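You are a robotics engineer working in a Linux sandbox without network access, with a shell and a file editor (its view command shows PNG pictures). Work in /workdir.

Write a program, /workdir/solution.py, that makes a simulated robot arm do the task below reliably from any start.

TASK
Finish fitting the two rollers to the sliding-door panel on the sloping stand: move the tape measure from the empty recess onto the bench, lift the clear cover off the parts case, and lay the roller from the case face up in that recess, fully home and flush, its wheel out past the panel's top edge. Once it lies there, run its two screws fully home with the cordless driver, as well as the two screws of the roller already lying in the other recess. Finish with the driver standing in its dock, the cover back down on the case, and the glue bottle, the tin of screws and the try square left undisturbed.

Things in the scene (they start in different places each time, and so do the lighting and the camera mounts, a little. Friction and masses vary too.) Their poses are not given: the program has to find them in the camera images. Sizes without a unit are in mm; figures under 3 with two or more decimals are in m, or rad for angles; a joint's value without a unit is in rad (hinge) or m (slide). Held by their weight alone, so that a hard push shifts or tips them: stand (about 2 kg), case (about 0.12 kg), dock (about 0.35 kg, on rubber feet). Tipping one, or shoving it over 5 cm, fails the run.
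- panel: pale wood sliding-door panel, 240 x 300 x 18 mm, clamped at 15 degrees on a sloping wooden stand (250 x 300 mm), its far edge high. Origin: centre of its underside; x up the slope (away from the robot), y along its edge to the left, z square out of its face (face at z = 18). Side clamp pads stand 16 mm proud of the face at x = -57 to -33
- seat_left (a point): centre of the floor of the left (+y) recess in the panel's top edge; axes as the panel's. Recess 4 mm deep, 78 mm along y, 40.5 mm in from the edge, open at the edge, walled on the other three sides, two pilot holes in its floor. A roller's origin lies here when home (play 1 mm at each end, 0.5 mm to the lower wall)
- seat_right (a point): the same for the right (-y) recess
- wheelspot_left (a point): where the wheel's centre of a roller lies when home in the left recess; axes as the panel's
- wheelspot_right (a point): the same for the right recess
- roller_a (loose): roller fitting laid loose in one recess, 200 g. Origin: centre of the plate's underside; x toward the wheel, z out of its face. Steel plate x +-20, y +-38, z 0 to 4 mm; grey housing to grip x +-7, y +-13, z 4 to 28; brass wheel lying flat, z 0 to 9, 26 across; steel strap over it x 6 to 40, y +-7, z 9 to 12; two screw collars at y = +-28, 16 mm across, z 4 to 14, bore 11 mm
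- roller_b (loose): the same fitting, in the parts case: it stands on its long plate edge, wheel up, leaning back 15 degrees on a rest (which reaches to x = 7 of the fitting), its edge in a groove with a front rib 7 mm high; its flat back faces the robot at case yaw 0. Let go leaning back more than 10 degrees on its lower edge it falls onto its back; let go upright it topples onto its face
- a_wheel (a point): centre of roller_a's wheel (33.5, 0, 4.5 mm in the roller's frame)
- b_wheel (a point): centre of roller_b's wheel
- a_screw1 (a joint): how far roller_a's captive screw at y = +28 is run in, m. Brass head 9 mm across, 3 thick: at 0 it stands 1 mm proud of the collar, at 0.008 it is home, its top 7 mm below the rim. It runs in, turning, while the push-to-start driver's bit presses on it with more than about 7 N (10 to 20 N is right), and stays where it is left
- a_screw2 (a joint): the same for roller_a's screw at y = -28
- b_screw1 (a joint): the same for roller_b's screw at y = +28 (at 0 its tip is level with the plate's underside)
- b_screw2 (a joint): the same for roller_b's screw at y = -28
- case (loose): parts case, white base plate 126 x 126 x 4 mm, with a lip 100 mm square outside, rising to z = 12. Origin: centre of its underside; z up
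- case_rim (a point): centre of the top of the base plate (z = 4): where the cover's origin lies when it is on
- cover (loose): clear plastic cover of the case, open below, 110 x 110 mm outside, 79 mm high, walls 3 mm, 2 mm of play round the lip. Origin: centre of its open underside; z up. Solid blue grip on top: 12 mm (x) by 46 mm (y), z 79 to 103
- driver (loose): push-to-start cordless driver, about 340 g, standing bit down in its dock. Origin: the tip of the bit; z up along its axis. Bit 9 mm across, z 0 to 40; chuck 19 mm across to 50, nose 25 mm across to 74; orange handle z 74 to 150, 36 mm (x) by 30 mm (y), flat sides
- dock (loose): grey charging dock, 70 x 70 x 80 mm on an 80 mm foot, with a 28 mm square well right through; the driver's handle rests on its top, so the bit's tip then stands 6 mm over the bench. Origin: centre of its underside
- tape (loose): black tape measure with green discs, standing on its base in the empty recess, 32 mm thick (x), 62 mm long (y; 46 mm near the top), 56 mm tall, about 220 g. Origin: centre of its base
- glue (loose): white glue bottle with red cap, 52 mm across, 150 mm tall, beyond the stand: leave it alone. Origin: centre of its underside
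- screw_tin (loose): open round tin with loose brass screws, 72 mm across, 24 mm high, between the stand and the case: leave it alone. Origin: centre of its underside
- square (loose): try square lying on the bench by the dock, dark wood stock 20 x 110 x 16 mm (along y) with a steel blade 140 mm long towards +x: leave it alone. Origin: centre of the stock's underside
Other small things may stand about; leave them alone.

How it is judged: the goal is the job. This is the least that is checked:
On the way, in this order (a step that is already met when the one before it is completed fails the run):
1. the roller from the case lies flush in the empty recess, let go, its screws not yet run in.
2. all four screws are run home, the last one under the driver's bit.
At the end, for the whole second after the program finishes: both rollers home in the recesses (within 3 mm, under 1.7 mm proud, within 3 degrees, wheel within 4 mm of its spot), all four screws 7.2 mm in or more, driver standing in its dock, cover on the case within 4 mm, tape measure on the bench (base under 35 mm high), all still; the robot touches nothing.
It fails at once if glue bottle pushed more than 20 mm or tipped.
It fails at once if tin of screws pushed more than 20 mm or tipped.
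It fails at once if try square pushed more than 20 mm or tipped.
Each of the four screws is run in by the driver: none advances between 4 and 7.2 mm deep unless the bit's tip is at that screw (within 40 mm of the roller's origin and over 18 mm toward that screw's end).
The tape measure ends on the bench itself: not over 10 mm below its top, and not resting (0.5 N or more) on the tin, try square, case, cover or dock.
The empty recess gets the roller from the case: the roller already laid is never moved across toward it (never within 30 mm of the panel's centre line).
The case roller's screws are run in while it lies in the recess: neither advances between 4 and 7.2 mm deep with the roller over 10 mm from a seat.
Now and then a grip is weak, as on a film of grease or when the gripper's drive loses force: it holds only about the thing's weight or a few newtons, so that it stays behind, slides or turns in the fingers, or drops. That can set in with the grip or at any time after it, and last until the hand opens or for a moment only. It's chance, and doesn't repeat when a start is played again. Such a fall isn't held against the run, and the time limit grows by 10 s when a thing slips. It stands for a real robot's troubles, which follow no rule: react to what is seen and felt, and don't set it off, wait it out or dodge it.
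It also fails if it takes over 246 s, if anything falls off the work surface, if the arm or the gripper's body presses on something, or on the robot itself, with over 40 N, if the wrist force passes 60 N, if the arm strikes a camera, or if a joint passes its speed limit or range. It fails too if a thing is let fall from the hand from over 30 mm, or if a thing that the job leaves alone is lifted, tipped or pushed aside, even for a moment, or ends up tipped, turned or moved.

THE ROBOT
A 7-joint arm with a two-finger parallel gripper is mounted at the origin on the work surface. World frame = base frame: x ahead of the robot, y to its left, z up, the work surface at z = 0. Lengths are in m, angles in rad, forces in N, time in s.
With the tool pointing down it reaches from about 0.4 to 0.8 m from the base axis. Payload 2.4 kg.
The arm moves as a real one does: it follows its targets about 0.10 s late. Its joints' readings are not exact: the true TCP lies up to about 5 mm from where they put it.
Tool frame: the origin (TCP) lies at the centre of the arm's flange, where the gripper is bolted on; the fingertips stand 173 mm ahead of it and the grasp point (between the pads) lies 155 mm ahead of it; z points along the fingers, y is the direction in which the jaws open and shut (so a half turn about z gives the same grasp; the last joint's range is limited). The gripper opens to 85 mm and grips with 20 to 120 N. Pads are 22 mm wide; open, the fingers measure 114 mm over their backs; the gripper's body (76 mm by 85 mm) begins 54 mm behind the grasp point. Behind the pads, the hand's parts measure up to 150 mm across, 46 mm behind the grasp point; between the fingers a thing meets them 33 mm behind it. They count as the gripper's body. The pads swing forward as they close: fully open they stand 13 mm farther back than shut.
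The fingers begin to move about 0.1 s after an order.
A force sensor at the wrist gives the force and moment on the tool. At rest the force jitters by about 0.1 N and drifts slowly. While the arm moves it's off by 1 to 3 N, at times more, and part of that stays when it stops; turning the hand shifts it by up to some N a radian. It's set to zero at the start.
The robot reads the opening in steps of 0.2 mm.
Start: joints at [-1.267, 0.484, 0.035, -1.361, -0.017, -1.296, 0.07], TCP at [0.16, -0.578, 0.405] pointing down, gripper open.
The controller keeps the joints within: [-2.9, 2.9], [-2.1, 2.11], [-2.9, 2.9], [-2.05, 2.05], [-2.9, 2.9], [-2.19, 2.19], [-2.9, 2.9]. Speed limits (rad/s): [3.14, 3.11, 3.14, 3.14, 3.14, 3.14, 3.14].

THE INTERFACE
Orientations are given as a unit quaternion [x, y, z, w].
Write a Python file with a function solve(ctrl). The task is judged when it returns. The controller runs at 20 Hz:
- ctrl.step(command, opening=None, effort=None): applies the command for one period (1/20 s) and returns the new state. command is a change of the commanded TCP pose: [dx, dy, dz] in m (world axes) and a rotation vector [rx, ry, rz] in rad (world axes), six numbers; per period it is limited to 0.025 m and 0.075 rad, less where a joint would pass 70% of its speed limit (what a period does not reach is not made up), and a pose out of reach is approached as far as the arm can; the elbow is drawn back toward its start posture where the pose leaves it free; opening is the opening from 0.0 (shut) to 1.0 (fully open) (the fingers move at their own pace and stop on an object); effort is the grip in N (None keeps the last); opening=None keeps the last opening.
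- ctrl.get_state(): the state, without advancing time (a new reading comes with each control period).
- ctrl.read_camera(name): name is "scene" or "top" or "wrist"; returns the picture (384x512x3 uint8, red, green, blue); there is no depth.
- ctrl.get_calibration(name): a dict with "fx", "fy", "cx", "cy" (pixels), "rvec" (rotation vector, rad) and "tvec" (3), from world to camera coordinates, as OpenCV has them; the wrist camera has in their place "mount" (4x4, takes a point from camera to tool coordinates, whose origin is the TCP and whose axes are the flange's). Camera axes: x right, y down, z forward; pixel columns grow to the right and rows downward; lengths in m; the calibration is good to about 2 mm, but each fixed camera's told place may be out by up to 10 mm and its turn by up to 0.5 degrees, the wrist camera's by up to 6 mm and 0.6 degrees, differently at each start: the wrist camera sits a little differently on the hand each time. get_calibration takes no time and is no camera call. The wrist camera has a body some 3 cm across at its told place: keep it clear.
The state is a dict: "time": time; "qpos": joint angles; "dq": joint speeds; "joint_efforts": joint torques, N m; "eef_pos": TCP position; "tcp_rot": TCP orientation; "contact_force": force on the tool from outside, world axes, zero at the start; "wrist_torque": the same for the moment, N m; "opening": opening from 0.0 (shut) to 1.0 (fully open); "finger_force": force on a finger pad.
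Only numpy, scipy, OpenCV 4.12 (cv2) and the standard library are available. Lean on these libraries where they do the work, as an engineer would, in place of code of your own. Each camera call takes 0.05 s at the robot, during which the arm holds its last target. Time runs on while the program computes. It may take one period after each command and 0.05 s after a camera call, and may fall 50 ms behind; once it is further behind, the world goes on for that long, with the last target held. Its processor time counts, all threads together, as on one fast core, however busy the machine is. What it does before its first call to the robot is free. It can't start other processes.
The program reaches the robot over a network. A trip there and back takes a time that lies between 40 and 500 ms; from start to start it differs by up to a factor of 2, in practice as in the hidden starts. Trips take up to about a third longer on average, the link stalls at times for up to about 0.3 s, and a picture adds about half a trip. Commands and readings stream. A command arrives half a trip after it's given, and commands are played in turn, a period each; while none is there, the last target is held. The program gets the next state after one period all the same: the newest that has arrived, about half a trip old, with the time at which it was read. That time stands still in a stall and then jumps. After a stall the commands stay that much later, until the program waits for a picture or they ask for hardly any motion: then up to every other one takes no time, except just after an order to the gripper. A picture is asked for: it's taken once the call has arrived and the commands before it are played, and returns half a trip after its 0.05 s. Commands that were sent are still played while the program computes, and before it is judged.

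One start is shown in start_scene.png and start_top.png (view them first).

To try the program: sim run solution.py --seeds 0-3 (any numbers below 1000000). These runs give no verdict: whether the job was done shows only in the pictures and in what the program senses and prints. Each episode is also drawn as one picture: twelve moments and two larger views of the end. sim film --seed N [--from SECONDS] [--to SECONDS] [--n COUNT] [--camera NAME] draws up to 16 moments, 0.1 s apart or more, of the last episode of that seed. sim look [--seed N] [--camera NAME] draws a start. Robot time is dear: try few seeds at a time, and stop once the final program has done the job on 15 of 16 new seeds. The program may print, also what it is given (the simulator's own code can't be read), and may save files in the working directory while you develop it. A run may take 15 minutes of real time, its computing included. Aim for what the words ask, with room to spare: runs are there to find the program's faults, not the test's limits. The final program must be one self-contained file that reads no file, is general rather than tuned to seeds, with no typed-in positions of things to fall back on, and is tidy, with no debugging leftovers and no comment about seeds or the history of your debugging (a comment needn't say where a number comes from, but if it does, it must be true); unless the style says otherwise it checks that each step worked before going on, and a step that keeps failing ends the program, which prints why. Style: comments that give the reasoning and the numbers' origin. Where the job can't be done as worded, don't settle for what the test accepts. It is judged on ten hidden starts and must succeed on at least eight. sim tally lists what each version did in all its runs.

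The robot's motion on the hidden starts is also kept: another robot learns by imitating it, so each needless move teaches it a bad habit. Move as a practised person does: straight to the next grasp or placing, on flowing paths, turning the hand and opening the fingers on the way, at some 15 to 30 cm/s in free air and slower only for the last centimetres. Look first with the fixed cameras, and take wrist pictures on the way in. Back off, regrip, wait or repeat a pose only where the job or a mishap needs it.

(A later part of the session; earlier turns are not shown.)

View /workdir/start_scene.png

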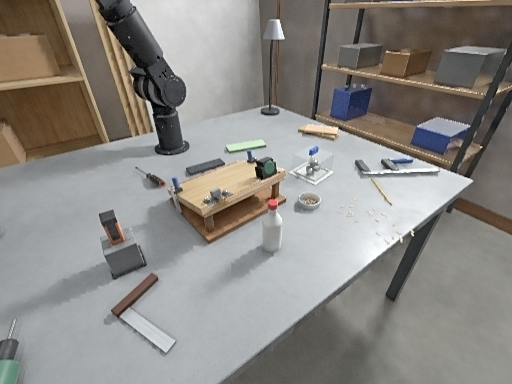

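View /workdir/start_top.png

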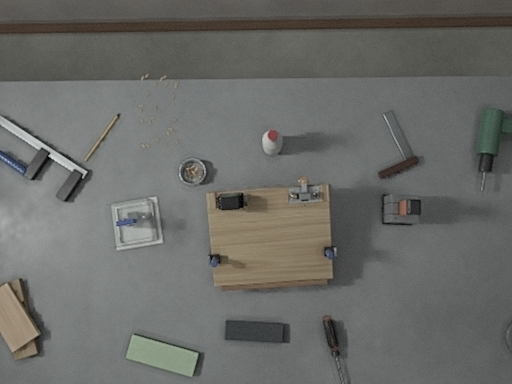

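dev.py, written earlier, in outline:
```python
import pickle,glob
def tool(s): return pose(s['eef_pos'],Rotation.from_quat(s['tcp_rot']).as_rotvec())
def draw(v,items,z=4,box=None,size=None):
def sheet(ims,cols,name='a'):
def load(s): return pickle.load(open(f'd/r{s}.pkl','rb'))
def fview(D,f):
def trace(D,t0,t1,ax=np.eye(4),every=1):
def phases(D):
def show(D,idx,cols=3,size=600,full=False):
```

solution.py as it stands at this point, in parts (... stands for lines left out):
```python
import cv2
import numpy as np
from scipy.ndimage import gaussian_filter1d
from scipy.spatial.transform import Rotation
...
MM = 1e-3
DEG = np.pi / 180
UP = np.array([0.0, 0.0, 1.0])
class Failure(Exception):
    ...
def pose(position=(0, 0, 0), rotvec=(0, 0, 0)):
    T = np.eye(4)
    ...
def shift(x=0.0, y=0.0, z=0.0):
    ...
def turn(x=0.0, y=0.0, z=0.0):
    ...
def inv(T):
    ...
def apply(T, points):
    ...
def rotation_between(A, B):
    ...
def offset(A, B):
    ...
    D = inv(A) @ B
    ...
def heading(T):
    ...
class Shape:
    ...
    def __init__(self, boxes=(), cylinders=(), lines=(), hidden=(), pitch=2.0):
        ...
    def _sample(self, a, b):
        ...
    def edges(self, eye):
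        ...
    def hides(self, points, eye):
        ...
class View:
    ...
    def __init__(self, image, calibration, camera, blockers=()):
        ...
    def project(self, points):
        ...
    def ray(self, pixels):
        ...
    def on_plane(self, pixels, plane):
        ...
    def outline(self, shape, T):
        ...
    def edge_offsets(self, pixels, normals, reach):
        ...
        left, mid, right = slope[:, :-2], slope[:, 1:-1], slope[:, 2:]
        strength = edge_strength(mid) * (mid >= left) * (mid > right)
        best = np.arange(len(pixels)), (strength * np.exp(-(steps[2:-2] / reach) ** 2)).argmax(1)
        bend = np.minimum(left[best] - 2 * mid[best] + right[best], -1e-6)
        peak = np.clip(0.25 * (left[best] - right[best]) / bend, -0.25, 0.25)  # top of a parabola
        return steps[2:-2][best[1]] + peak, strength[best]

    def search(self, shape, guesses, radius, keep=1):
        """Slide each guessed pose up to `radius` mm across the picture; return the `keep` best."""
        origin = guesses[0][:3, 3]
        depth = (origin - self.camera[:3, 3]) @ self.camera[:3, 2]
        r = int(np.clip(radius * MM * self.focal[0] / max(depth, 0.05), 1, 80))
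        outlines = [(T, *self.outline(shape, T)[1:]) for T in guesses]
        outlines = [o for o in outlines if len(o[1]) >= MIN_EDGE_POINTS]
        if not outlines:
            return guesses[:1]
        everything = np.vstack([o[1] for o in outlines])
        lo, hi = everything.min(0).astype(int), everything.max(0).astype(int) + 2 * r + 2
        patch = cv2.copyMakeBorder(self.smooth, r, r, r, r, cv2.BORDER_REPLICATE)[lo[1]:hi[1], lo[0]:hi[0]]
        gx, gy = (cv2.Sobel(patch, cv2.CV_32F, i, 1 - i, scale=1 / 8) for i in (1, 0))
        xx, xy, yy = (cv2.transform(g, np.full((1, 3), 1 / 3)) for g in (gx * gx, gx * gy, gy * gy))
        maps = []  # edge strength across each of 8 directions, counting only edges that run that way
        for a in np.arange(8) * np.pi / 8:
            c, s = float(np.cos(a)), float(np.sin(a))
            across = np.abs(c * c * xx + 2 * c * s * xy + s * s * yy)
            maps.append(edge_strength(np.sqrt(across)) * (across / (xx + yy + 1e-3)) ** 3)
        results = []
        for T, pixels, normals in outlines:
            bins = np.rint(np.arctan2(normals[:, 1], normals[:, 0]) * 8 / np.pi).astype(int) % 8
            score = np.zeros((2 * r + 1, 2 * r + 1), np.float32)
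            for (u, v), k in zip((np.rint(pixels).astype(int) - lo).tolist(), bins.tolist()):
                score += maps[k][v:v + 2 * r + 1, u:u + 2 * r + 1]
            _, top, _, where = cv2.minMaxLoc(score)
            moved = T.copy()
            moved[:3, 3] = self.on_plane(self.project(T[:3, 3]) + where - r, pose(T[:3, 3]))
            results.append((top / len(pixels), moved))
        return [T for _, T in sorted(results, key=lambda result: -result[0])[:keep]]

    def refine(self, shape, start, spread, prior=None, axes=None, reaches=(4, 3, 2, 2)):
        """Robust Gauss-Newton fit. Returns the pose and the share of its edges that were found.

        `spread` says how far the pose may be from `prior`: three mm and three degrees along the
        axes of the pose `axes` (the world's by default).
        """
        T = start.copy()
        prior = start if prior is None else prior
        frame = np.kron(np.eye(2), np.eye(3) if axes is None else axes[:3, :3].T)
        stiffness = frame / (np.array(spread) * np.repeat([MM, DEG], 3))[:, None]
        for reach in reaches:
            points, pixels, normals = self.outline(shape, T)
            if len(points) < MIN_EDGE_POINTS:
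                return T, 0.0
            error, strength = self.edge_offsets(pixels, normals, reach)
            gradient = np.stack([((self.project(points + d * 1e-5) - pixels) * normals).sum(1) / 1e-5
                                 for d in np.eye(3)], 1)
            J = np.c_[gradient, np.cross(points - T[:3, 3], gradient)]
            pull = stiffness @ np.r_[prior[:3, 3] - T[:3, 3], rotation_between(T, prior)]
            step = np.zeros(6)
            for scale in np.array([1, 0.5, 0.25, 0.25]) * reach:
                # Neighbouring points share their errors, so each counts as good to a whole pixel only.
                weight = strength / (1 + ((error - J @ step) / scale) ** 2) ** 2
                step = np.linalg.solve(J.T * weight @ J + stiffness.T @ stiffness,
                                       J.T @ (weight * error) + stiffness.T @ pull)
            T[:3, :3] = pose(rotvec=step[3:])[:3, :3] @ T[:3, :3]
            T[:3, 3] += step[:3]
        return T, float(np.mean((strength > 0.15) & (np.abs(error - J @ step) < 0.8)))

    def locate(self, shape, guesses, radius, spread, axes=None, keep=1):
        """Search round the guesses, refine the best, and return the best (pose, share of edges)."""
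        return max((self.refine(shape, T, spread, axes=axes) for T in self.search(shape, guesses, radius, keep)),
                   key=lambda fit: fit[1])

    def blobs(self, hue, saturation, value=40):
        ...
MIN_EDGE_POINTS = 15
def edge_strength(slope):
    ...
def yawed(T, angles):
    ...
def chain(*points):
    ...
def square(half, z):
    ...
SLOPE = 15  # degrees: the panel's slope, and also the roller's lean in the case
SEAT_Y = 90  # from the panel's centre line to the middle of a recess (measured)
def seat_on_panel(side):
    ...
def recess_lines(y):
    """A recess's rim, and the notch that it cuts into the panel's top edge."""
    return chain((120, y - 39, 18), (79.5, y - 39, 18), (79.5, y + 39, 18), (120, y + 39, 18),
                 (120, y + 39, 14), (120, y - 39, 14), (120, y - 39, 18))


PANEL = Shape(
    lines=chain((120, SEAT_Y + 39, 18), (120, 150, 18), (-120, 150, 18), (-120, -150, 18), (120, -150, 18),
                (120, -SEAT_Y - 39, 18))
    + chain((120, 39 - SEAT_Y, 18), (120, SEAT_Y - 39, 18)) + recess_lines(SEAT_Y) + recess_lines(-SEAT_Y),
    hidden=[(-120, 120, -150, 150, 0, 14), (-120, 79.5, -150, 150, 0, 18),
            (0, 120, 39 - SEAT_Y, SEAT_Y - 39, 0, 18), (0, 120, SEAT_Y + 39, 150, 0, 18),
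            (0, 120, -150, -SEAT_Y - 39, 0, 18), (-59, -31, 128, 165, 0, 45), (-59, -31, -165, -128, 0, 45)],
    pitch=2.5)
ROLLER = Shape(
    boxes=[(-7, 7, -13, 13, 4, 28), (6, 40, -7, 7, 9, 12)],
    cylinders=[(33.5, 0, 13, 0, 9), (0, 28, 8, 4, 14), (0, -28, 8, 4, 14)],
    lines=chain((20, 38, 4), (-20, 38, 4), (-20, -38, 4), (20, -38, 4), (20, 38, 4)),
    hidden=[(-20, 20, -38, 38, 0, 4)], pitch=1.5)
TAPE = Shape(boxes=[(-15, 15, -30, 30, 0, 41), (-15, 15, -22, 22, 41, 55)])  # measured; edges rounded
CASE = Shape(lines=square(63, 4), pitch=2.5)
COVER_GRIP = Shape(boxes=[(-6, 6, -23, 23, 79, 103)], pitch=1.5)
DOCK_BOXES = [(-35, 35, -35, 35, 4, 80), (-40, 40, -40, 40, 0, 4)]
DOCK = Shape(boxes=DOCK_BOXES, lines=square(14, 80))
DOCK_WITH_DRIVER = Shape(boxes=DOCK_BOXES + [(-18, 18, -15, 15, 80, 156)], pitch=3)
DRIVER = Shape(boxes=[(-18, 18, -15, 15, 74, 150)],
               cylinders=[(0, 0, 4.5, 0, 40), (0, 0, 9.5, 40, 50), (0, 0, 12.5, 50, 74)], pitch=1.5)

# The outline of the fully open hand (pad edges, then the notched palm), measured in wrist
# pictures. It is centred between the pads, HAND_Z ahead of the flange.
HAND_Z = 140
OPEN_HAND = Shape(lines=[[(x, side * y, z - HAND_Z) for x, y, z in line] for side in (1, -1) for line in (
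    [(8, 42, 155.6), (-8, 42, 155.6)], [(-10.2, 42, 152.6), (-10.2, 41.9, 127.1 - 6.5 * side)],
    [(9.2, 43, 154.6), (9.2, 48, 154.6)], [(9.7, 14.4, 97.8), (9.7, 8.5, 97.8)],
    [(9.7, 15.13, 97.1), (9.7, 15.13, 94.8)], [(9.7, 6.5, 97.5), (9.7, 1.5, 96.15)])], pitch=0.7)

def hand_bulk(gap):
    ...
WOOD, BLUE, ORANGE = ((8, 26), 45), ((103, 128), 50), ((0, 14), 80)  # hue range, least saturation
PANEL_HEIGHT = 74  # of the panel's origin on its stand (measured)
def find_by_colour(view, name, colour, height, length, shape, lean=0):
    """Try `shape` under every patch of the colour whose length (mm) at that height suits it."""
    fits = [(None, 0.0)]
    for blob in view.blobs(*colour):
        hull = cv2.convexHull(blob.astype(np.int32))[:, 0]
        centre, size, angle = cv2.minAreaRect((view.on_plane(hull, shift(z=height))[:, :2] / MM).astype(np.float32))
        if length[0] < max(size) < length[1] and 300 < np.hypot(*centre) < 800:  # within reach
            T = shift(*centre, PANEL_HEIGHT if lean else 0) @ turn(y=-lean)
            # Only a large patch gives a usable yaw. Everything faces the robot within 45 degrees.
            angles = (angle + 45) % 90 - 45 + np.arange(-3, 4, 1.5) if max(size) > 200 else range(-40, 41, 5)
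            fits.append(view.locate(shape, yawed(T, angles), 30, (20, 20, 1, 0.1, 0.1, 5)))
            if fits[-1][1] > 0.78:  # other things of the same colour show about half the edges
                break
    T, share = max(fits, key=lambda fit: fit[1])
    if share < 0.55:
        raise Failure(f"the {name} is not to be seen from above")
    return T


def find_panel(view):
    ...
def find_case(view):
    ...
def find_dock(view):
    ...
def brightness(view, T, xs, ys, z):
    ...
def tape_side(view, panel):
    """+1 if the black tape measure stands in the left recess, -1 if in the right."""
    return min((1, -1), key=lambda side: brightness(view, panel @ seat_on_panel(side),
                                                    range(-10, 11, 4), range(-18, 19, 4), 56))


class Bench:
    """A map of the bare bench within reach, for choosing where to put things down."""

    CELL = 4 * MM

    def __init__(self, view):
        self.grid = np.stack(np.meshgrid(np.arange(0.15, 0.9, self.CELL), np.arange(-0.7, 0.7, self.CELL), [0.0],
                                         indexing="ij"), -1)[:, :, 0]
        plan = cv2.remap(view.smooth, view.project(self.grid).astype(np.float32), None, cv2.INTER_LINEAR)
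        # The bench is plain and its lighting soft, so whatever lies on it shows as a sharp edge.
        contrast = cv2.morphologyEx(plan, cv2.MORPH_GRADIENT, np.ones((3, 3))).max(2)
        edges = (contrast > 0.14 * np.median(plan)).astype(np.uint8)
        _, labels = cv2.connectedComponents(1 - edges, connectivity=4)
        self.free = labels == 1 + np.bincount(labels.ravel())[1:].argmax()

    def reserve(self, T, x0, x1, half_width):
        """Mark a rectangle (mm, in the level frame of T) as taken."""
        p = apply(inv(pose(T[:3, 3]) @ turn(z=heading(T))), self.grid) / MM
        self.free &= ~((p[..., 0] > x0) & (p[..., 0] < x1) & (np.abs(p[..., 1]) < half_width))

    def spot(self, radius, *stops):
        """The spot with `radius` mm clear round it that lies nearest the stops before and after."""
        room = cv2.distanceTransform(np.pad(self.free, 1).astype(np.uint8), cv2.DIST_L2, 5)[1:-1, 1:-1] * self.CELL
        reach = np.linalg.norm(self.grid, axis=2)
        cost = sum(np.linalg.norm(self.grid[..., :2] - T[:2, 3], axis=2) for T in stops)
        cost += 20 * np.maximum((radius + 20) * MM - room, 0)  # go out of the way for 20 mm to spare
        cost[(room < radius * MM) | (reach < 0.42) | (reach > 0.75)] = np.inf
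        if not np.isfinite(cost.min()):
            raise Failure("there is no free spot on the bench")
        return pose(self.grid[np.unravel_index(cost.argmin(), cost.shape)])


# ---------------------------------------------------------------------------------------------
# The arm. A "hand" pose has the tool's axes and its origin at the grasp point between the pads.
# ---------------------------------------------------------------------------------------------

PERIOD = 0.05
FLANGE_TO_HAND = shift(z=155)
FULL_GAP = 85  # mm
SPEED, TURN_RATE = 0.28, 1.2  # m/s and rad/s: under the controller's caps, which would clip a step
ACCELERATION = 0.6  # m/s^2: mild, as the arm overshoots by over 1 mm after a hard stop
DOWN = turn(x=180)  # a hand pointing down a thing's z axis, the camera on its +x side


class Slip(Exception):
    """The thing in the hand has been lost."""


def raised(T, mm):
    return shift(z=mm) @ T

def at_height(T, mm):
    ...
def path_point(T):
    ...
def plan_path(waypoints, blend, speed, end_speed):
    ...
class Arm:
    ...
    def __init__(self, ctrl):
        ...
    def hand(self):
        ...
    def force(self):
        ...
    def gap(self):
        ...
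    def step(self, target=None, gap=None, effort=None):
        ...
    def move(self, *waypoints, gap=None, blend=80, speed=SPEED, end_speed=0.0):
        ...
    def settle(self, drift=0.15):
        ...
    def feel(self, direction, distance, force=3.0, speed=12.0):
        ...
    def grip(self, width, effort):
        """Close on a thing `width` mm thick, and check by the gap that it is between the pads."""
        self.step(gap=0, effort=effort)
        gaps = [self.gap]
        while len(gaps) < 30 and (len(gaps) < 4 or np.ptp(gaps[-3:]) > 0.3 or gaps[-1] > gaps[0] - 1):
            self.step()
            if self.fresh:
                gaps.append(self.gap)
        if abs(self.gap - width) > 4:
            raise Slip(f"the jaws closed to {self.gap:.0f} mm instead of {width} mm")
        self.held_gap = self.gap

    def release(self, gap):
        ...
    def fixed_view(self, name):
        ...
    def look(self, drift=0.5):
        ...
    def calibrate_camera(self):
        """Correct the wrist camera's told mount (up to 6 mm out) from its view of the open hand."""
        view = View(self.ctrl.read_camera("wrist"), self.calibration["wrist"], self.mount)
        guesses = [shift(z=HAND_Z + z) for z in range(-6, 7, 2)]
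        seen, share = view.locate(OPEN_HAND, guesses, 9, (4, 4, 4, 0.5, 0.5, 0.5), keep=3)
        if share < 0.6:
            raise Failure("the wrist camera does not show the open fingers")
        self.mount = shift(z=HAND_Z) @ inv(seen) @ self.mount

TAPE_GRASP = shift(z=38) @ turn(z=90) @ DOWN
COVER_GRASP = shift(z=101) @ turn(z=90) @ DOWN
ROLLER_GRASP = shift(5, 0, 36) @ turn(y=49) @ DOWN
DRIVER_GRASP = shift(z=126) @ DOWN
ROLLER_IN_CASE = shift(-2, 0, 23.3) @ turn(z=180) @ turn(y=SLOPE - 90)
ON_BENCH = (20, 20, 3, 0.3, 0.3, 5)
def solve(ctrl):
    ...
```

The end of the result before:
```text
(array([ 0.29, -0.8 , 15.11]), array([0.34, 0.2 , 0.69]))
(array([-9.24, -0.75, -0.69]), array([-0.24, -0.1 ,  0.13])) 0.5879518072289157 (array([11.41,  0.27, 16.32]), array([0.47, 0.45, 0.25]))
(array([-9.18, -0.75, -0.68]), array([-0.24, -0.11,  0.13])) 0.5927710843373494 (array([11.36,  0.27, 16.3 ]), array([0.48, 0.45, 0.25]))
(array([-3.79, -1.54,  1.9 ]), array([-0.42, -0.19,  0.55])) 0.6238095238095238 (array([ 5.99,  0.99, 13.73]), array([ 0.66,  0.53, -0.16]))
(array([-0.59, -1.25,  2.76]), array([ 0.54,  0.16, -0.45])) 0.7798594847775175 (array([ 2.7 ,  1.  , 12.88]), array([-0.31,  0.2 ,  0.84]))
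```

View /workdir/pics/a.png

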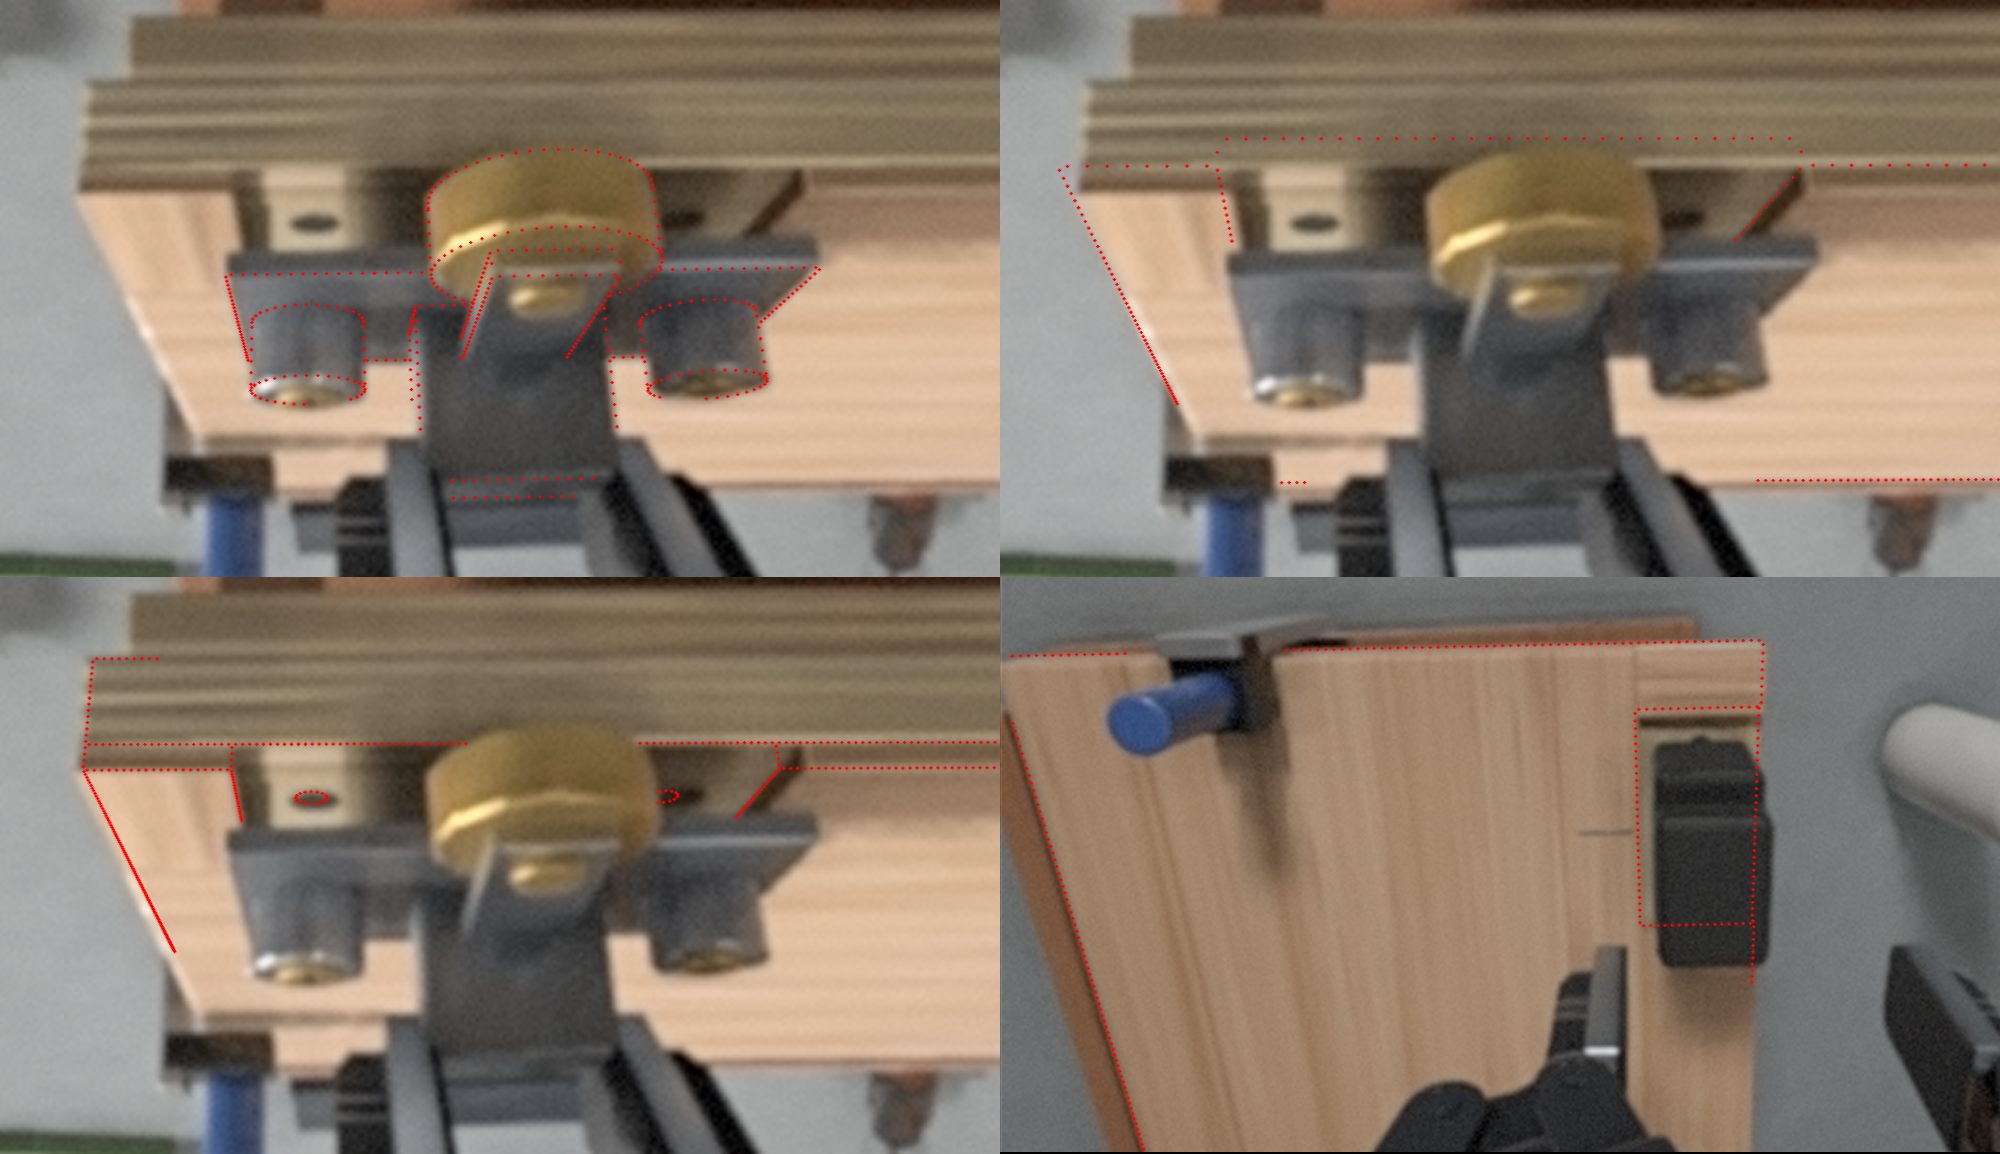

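```bash
cd /workdir; export OPENBLAS_NUM_THREADS=1; cat > ed.py <<'E'
def sub(f,*pairs):
    p='/workdir/src/'+f+'.py';s=open(p).read()
    for a,b in zip(pairs[::2],pairs[1::2]):
        if isinstance(a,tuple):
            i=s.index(a[0]);j=s.index(a[1],i) if a[1] else len(s);s=s[:i]+b+s[j:]
        else:
            assert a in s,a;s=s.replace(a,b)
    open(p,'w').write(s)
E
python3 - <<'E'
from ed import sub
sub('a_fit',
'''return the `keep` best."""''','''return the `keep` best.

        Each comes with the index of its guess.
        """''',
"outlines = [(T, *self.outline(shape, T)[1:]) for T in guesses]","outlines = [(i, *self.outline(shape, T)[1:]) for i, T in enumerate(guesses)]",
"return guesses[:1]","return [(0, guesses[0])]",
"for T, pixels, normals in outlines:","for i, pixels, normals in outlines:",
("            moved = T.copy()","    def refine"),'''            across = self.camera[:3, :2] @ ((np.array(where) - r) / self.focal * depth)
            results.append((top / len(pixels), i, pose(across) @ guesses[i]))
        return [result[1:] for result in sorted(results, key=lambda result: -result[0])[:keep]]

''',
"def refine(self, shape, start, spread, prior=None, axes=None, reaches=(4, 3, 2, 2)):","def refine(self, shape, start, prior, spread, axes):",
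"        prior = start if prior is None else prior\n","",
"for reach in reaches:","for reach in (3, 2, 2, 1.5):",
"(the world's by default)","(the world's if None)",
"def search(self, shape, guesses, radius, keep=1)","def search(self, shape, guesses, radius, keep)",
("    def locate","    def blobs"),'''    def locate(self, shape, guesses, radius, spread, axes=None, depths=(0,), keep=3):
        """Search round the guesses, refine the best few, and return the best (pose, share of edges).

        Parallel edges a few mm apart make false fits, so each guess is also tried `depths` mm
        farther along the line of sight: only the right scale matches all the edges at once.
        """
        sight = guesses[0][:3, 3] - self.camera[:3, 3]
        starts = [pose(sight / np.linalg.norm(sight) * d * MM) @ T for T in guesses for d in depths]
        return max((self.refine(shape, T, guesses[i // len(depths)], spread, axes)
                    for i, T in self.search(shape, starts, radius, keep)), key=lambda fit: fit[1])

''')
sub('c_top',"(20, 20, 1, 0.1, 0.1, 5)))","(20, 20, 1, 0.1, 0.1, 5), keep=1))","> 0.78","> 0.72")
sub('b_models',
("ROLLER = Shape(","TAPE ="),'''# One recess with the panel's corner beside it, in the seat's frame; the pilot holes' size is measured.
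SEAT = {side: Shape(
    lines=chain((20, -70 * side, 4), (20, -39 * side, 4), (-20.5, -39 * side, 4), (-20.5, 39 * side, 4),
                (20, 39 * side, 4), (20, 60 * side, 4), (-60, 60 * side, 4))
    + [((20, y, 0), (20, y, 4)) for y in (-39, 39)]
    + [((20, 39, 0), (20, -39, 0)), ((20, 60 * side, 4), (20, 60 * side, -14))],
    cylinders=[(0, 28, 3.2, -5, 0), (0, -28, 3.2, -5, 0)], hidden=[(-100, 20, -60, 60, -14, 0)], pitch=1)
    for side in (1, -1)}
ROLLER = Shape(
    boxes=[(-7, 7, -13, 13, 4, 28), (6, 40, -7, 7, 9, 12)],
    cylinders=[(33.5, 0, 13, 0, 9), (0, 28, 8, 4, 14), (0, -28, 8, 4, 14)],
    lines=chain((20, 38, 4), (-20, 38, 4), (-20, -38, 4), (20, -38, 4), (20, 38, 4),
                (20, 38, 0), (20, -38, 0), (20, -38, 4)),
    hidden=[(-20, 20, -38, 38, 0, 4)], pitch=1.5)
''',
("DRIVER = Shape(","\n# The outline of"),'''HANDLE = Shape(boxes=[(-18, 18, -15, 15, 74, 150)], pitch=1.5)
# The held driver. The handle's long edges are rounded and give no sharp line, but its lower edge
# and the black inlay on its front (measured) do.
DRIVER = Shape(cylinders=[(0, 0, 4.5, 0, 40), (0, 0, 9.5, 40, 50), (0, 0, 12.5, 50, 74)],
               lines=[((18, -11, 74), (18, 11, 74))]
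               + chain((18.3, -9, 130), (18.3, -9, 86), (18.3, 9, 86), (18.3, 9, 130)),
               hidden=[(-18, 18, -15, 15, 74, 150)], pitch=1)
''')
sub('d_arm',
"        guesses = [shift(z=HAND_Z + z) for z in range(-6, 7, 2)]\n","",
"guesses, 9, (4, 4, 4, 0.5, 0.5, 0.5), keep=3)","[shift(z=HAND_Z)], 9, (4, 4, 4, 0.5, 0.5, 0.5), depths=range(-6, 7, 2))",
("    def feel","    def grip"),'''    def lead(self, direction):
        """How far (mm) the target is ahead of the hand."""
        return (self.target - self.hand)[:3, 3] @ direction / MM

    def advance(self, direction, mm):
        """One step in contact. While the link stalls the force is unknown, so the hand holds."""
        self.step(pose(direction * mm * MM) @ self.target)
        while not self.fresh:
            self.step()

    def feel(self, direction, distance, speed=10.0, force=3.0):
        """Creep up to `distance` mm at `speed` mm/s until something pushes back; True if it did.

        The arm is stiff (some 15 N within the first millimetre on the bench), so the target is
        never let far ahead of the hand, and is taken back to it at the touch.
        """
        readings = []
        while distance > 0:
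            lead = self.lead(direction)
            stride = speed * PERIOD if lead < 0.5 + 0.2 * speed else 0
            distance -= max(stride, 0.02)
            self.advance(direction, stride)
            # The sensor's zero wanders with the arm's motion, so only a recent rise counts, and
            # while the arm is still braking it has to be 3 N larger.
            pushed = -self.force @ direction
            if readings and pushed - np.median(readings[-12:]) > force + (0 if stride else 3):
                self.advance(direction, -self.lead(direction))
                return True
            readings.append(pushed)
        return False

''',
'''    """The thing in the hand has been lost."""''','''    """A grasp or a placing went wrong in a way that another try can put right."""''',
"abs(self.gap - width) > 4","not width - 6 < self.gap < width + 3")
E
cat > src/e_job.py <<'E'


# ---------------------------------------------------------------------------------------------
# The job.
# ---------------------------------------------------------------------------------------------

# Grasps: the hand's pose in the thing's frame. The fingertips reach 18 mm past the grasp point.
TAPE_GRASP = shift(z=38) @ turn(z=90) @ DOWN  # across the flat sides, above the centre of mass
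COVER_GRASP = shift(z=101) @ turn(z=90) @ DOWN  # fingertips 4 mm above the lid
DRIVER_GRASP = shift(z=124) @ DOWN  # the handle's top stays 7 mm short of the palm
# Between case and recess the roller turns half round and pitches by 60 degrees. Held at a slant
# from the wheel's side it needs no regrip: the hand leans 26 degrees at the case and 34 at the
# panel, which stretches the arm about equally. The pads' lowest corner stays 2 mm above the collars.
ROLLER_GRASP = shift(4, 0, 36) @ turn(y=49) @ DOWN
ROLLER_IN_CASE = shift(1, 0, 23.3) @ turn(z=180) @ turn(y=SLOPE - 90)  # measured

# How far a pose may be from its guess: mm along and degrees about x, y, z.
FROM_ABOVE = (20, 20, 3, 0.3, 0.3, 3)  # seen only by the overhead camera so far
SEEN_BEFORE = (4, 4, 2, 0.3, 0.3, 1)  # seen by the wrist camera, with the arm in another posture

CLEAR = 175  # mm: above the glue bottle, the docked driver and all that is on the panel
PRESS = 15  # N: the middle of the driver's 10 to 20 N
TRIES = 4


def trusted(fit, name, least=0.4):
    """The fitted pose, if enough of the model's edges were found in the picture."""
    T, share = fit
    if share < least:
        raise Slip(f"the {name} is not where it was expected")
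    return T


class Job:
    def __init__(self, ctrl):
        self.arm = Arm(ctrl)
        top = self.arm.fixed_view("top")
        self.arm.calibrate_camera()
        self.panel, self.case, self.dock = find_panel(top), find_case(top), find_dock(top)
        self.side = tape_side(top, self.panel)
        bench = Bench(top)
        # Keep clear the stand and the case, and the room beyond each that the slanted hand needs.
        bench.reserve(self.panel, -145, 400, 175)
        bench.reserve(self.case, -65, 250, 65)
        self.tape_spot = bench.spot(55, self.seat(self.side), self.case) @ turn(z=heading(self.case))
        bench.reserve(self.tape_spot, -25, 25, 40)
        self.cover_spot = bench.spot(85, self.case, self.case) @ turn(z=heading(self.case))

    def seat(self, side):
        return self.panel @ seat_on_panel(side)

    def run(self):
        self.move_tape()
        self.uncover_case()
        self.fit_roller()
        self.take_driver()
        for side in (-1, 1):
            self.roller = self.seat(side)
            for end in (-1, 1):
                self.run_screw(side, end)
        self.dock_driver()
        self.cover_case()
        self.arm.move(raised(self.arm.target, 60))

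    def set_down(self, name, *waypoints, blend=80):
        """Carry the held thing to the last waypoint, whose height is good to about 5 mm, by touch."""
        self.arm.move(*waypoints[:-1], raised(waypoints[-1], 6), blend=blend, end_speed=0.01)
        if not self.arm.feel(-UP, 18):
            raise Slip(f"the {name} did not meet the bench")

    def move_tape(self):
        arm = self.arm
        above = self.seat(self.side) @ shift(z=75) @ TAPE_GRASP
        arm.move(at_height(above, 270), above, gap=56, blend=200)
        view = arm.look()
        seat = self.seat(self.side)
        tape = trusted(view.locate(TAPE, [seat], 25, FROM_ABOVE, axes=seat, depths=(-4, 0, 4)), "tape measure")
        view.blockers.append((TAPE, tape))
        guess = pose(tape[:3, 3] - seat[:3, 3]) @ self.panel
        self.panel = trusted(view.locate(PANEL, yawed(guess, (0, -0.7, 0.7)), 10, (8, 8, 3, 0.3, 0.3, 1),
                                         depths=range(-6, 7, 2), keep=5), "panel")
        arm.move(tape @ shift(z=45) @ TAPE_GRASP, tape @ TAPE_GRASP)
        arm.grip(32, 50)
        down = self.tape_spot @ TAPE_GRASP
        self.set_down("tape measure", tape @ shift(z=70) @ TAPE_GRASP, at_height(down, 220), down)
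        arm.release(48)

    def uncover_case(self):
        arm = self.arm
        arm.move(at_height(arm.target, 165), self.case @ shift(z=60) @ COVER_GRASP, gap=36)
        view = arm.look()
        self.case = trusted(view.locate(CASE, yawed(self.case, (0, -2, 2)), 25, FROM_ABOVE, depths=(-4, 0, 4)), "case")
        cover = trusted(view.locate(COVER_GRIP, [self.case @ shift(z=4)], 5, (2, 2, 1, 0.1, 0.1, 2)), "cover")
        arm.move(raised(cover @ COVER_GRASP, 30), cover @ COVER_GRASP)
        arm.grip(12, 50)
        down = self.cover_spot @ COVER_GRASP
        self.set_down("cover", raised(arm.target, 105), raised(down, 110), down, blend=35)
        self.cover = arm.hand @ inv(COVER_GRASP)
        arm.release(36)

    def fit_roller(self):
        arm = self.arm
        above = raised(self.case @ ROLLER_IN_CASE @ ROLLER_GRASP, 60)
        arm.move(at_height(arm.target, 160), at_height(above, 150), above, gap=38)
        view = arm.look()
        case = trusted(view.locate(CASE, [self.case], 8, SEEN_BEFORE, depths=(-3, 0, 3)), "case")
        roller = trusted(view.locate(ROLLER, [case @ ROLLER_IN_CASE], 12, (3, 5, 1, 0.5, 1, 2), axes=case), "roller")
        arm.move(raised(roller @ ROLLER_GRASP, 30), roller @ ROLLER_GRASP)
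        arm.grip(26, 60)
        hover = self.seat(self.side) @ shift(3, 0, 20) @ ROLLER_GRASP
        arm.move(roller @ shift(40) @ ROLLER_GRASP, at_height(case @ turn(z=150) @ DOWN, 200), raised(hover, 45), hover)
        for _ in range(TRIES):
            view = arm.look(0.15)
            seat = self.seat(self.side)
            roller = trusted(view.locate(ROLLER, [arm.hand @ inv(ROLLER_GRASP)], 4, (2, 1, 2, 0.3, 3, 0.3), axes=seat), "held roller")
            grasp = inv(roller) @ arm.hand
            view.blockers.append((ROLLER, roller))
            seat = trusted(view.locate(SEAT[self.side], [seat], 9, (4, 4, 3, 0.2, 0.2, 0.5), axes=seat, depths=range(-8, 9, 2), keep=5), "recess", 0.5)
            print('held', *offset(arm.hand @ inv(ROLLER_GRASP), roller), 'seat', *offset(self.seat(self.side), seat))  #D
            self.panel = seat @ inv(seat_on_panel(self.side))
            arm.move(seat @ shift(2, 0, 11) @ grasp, seat @ shift(2, 0, 6) @ grasp, end_speed=0.01)
            a = arm.feel(-seat[:3, 2], 11)
            print('floor', a, offset(seat, arm.hand @ inv(grasp))[0])  #D
            a = a and arm.feel(-seat[:3, 0], 6, speed=7, force=4)
            print('wall', a, offset(seat, arm.hand @ inv(grasp))[0])  #D
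            if a:
                break
            arm.move(seat @ shift(3, 0, 20) @ grasp)
        arm.release(38)
        view = arm.look()
        roller = trusted(view.locate(ROLLER, [seat], 5, (3, 3, 3, 2, 2, 2), axes=seat), "roller")
        print('laid', *offset(seat, roller))  #D

    def take_driver(self):
        arm = self.arm
        arm.move(at_height(arm.target, 230), self.dock @ shift(z=86) @ DRIVER_GRASP, gap=50)
        view = arm.look()
        self.dock = trusted(view.locate(DOCK_WITH_DRIVER, yawed(self.dock, (0, -3, 3)), 25, FROM_ABOVE, depths=(-4, 0, 4)), "dock")
        driver = trusted(view.locate(HANDLE, yawed(self.dock @ shift(z=6), (0, -4, 4)), 3, (1, 1, 0.3, 0.1, 0.1, 5)), "driver")
        arm.move(raised(driver @ DRIVER_GRASP, 55), driver @ DRIVER_GRASP)
        arm.grip(30, 80)
        self.grasp = DRIVER_GRASP
        self.leave = [raised(arm.target, 175)]

    def run_screw(self, side, end):
        arm = self.arm
        hover = self.roller @ shift(-20, 28 * end, 30) @ self.grasp
        first = side == end == -1
        arm.move(*self.leave, *([raised(hover, 25)] if first else []), hover, blend=60 if first else 20)
        view = arm.look(0.15)
        guess = arm.hand @ inv(self.grasp)
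        driver = trusted(view.locate(DRIVER, [guess], 3, (2, 2, 0.1, 0.5, 0.5, 0.1), axes=guess), "held driver")
        self.grasp = inv(driver) @ arm.hand
        view.blockers.append((DRIVER, driver))
        roller = trusted(view.locate(ROLLER, [self.roller], 8, (4, 4, 2 if first else 0.1, 0.1, 0.1, 1), axes=self.roller), "roller")
        print('tip', *offset(guess, driver), 'roller', *offset(self.roller, roller))  #D
        screw = roller @ shift(0, 28 * end, 15)
        down = -screw[:3, 2]
        arm.move(screw @ shift(z=9) @ self.grasp, screw @ shift(z=4 if first else 2.5) @ self.grasp, end_speed=0.006)
        if not arm.feel(down, 10, speed=6, force=2.5):
            raise Failure("no screw")
        at = offset(screw, arm.hand @ inv(self.grasp))[0]
        sight = screw[:3, 3] - view.camera[:3, 3]
        correction = pose(sight / (sight @ down) * -at[2] * MM)
        screw, self.roller = correction @ screw, correction @ roller
        self.panel = pose(self.roller[:3, 3] - self.seat(side)[:3, 3]) @ self.panel
        print('touch', round(arm.state['time'], 1), at)  #D
        arm.move(screw @ self.grasp)
        depths = []
        for _ in range(160):
            pushed = -arm.force @ down + 3.5
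            arm.advance(down, np.clip(0.5 * (PRESS - pushed), -4, 6) * PERIOD)
            depths.append(-offset(screw, arm.hand @ inv(self.grasp))[0][2])
            if len(depths) > 10 and depths[-1] - depths[-10] < 0.15 and pushed > 11:
                break
        print('depth', round(arm.state['time'], 1), depths[-1])  #D
        self.leave = [screw @ shift(z=12) @ self.grasp, self.roller @ shift(-20, 28 * end + 12, 30) @ self.grasp]

    def dock_driver(self):
        arm = self.arm
        hover = self.dock @ shift(-15, 0, 105) @ self.grasp
        arm.move(self.roller @ shift(0, 28, 70) @ self.grasp, raised(hover, 80), hover, blend=60)
        view = arm.look()
        guess = arm.hand @ inv(self.grasp)
        view.blockers.append((DRIVER, guess))
        dock = trusted(view.locate(DOCK, [self.dock], 8, (3, 3, 0.5, 0.1, 0.1, 1)), "dock")
        print('dock', *offset(self.dock, dock))  #D
        arm.move(dock @ shift(z=85) @ self.grasp, dock @ shift(z=34) @ self.grasp, end_speed=0.015)
        a = arm.feel(-UP, 36, speed=15, force=4)
        print('docked', a, offset(dock, arm.hand @ inv(self.grasp))[0])  #D
        arm.release(50)

    def cover_case(self):
        arm = self.arm
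        hand = self.cover @ COVER_GRASP
        arm.move(at_height(arm.target, 230), at_height(hand, 210), hand, gap=36, blend=60)
        arm.grip(12, 50)
        hover = self.case @ shift(z=95) @ COVER_GRASP
        arm.move(raised(arm.target, 105), hover, blend=40)
        view = arm.look()
        guess = arm.hand @ inv(COVER_GRASP)
        cover = trusted(view.locate(COVER_GRIP, [guess], 4, (0.3, 2, 0.3, 0.1, 0.1, 0.1), axes=guess), "held cover", 0.2)
        view.blockers.append((COVER_GRIP, cover))
        case = trusted(view.locate(CASE, yawed(self.case, (0, -2, 2)), 10, (5, 5, 0.5, 0.1, 0.1, 2)), "case")
        print('cover', *offset(guess, cover), 'case', *offset(self.case, case))  #D
        grasp = inv(cover) @ arm.hand
        arm.move(case @ shift(z=70) @ grasp, case @ shift(z=15) @ grasp, end_speed=0.012)
        a = arm.feel(-UP, 20, speed=12)
        print('covered', a, offset(case, arm.hand @ inv(grasp))[0])  #D
        arm.release(36)
        arm.look()


def solve(ctrl):
    Job(ctrl).run()
E
sed -i 's/^_solve=solve/_solve=solve;np.set_printoptions(precision=1,suppress=True)/' wrap.txt
python3 - <<'E'
from dev import *
D=load(0);ims=[]
for i in (11,12,13):
    v,H=wview(D,i);d=H@inv(shift(z=126)@DOWN);T,q=v.locate(DRIVER,[d],3,(2,2,.1,.5,.5,.1),axes=d);print(offset(d,T),q);ims.append(draw(v,[(DRIVER,T)],size=600))
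sheet(ims,3)
E
```

View /workdir/pics/a.png

```text
(array([-0.02, -2.07, -0.  ]), array([-0.07, -0.24, -0.01])) 0.7222222222222222
(array([-0.06, -2.58, -0.  ]), array([-0.28, -0.22, -0.  ])) 0.6666666666666666
(array([-0.19, -2.14, -0.  ]), array([-0.04, -0.17, -0.  ])) 0.6435185185185185
```

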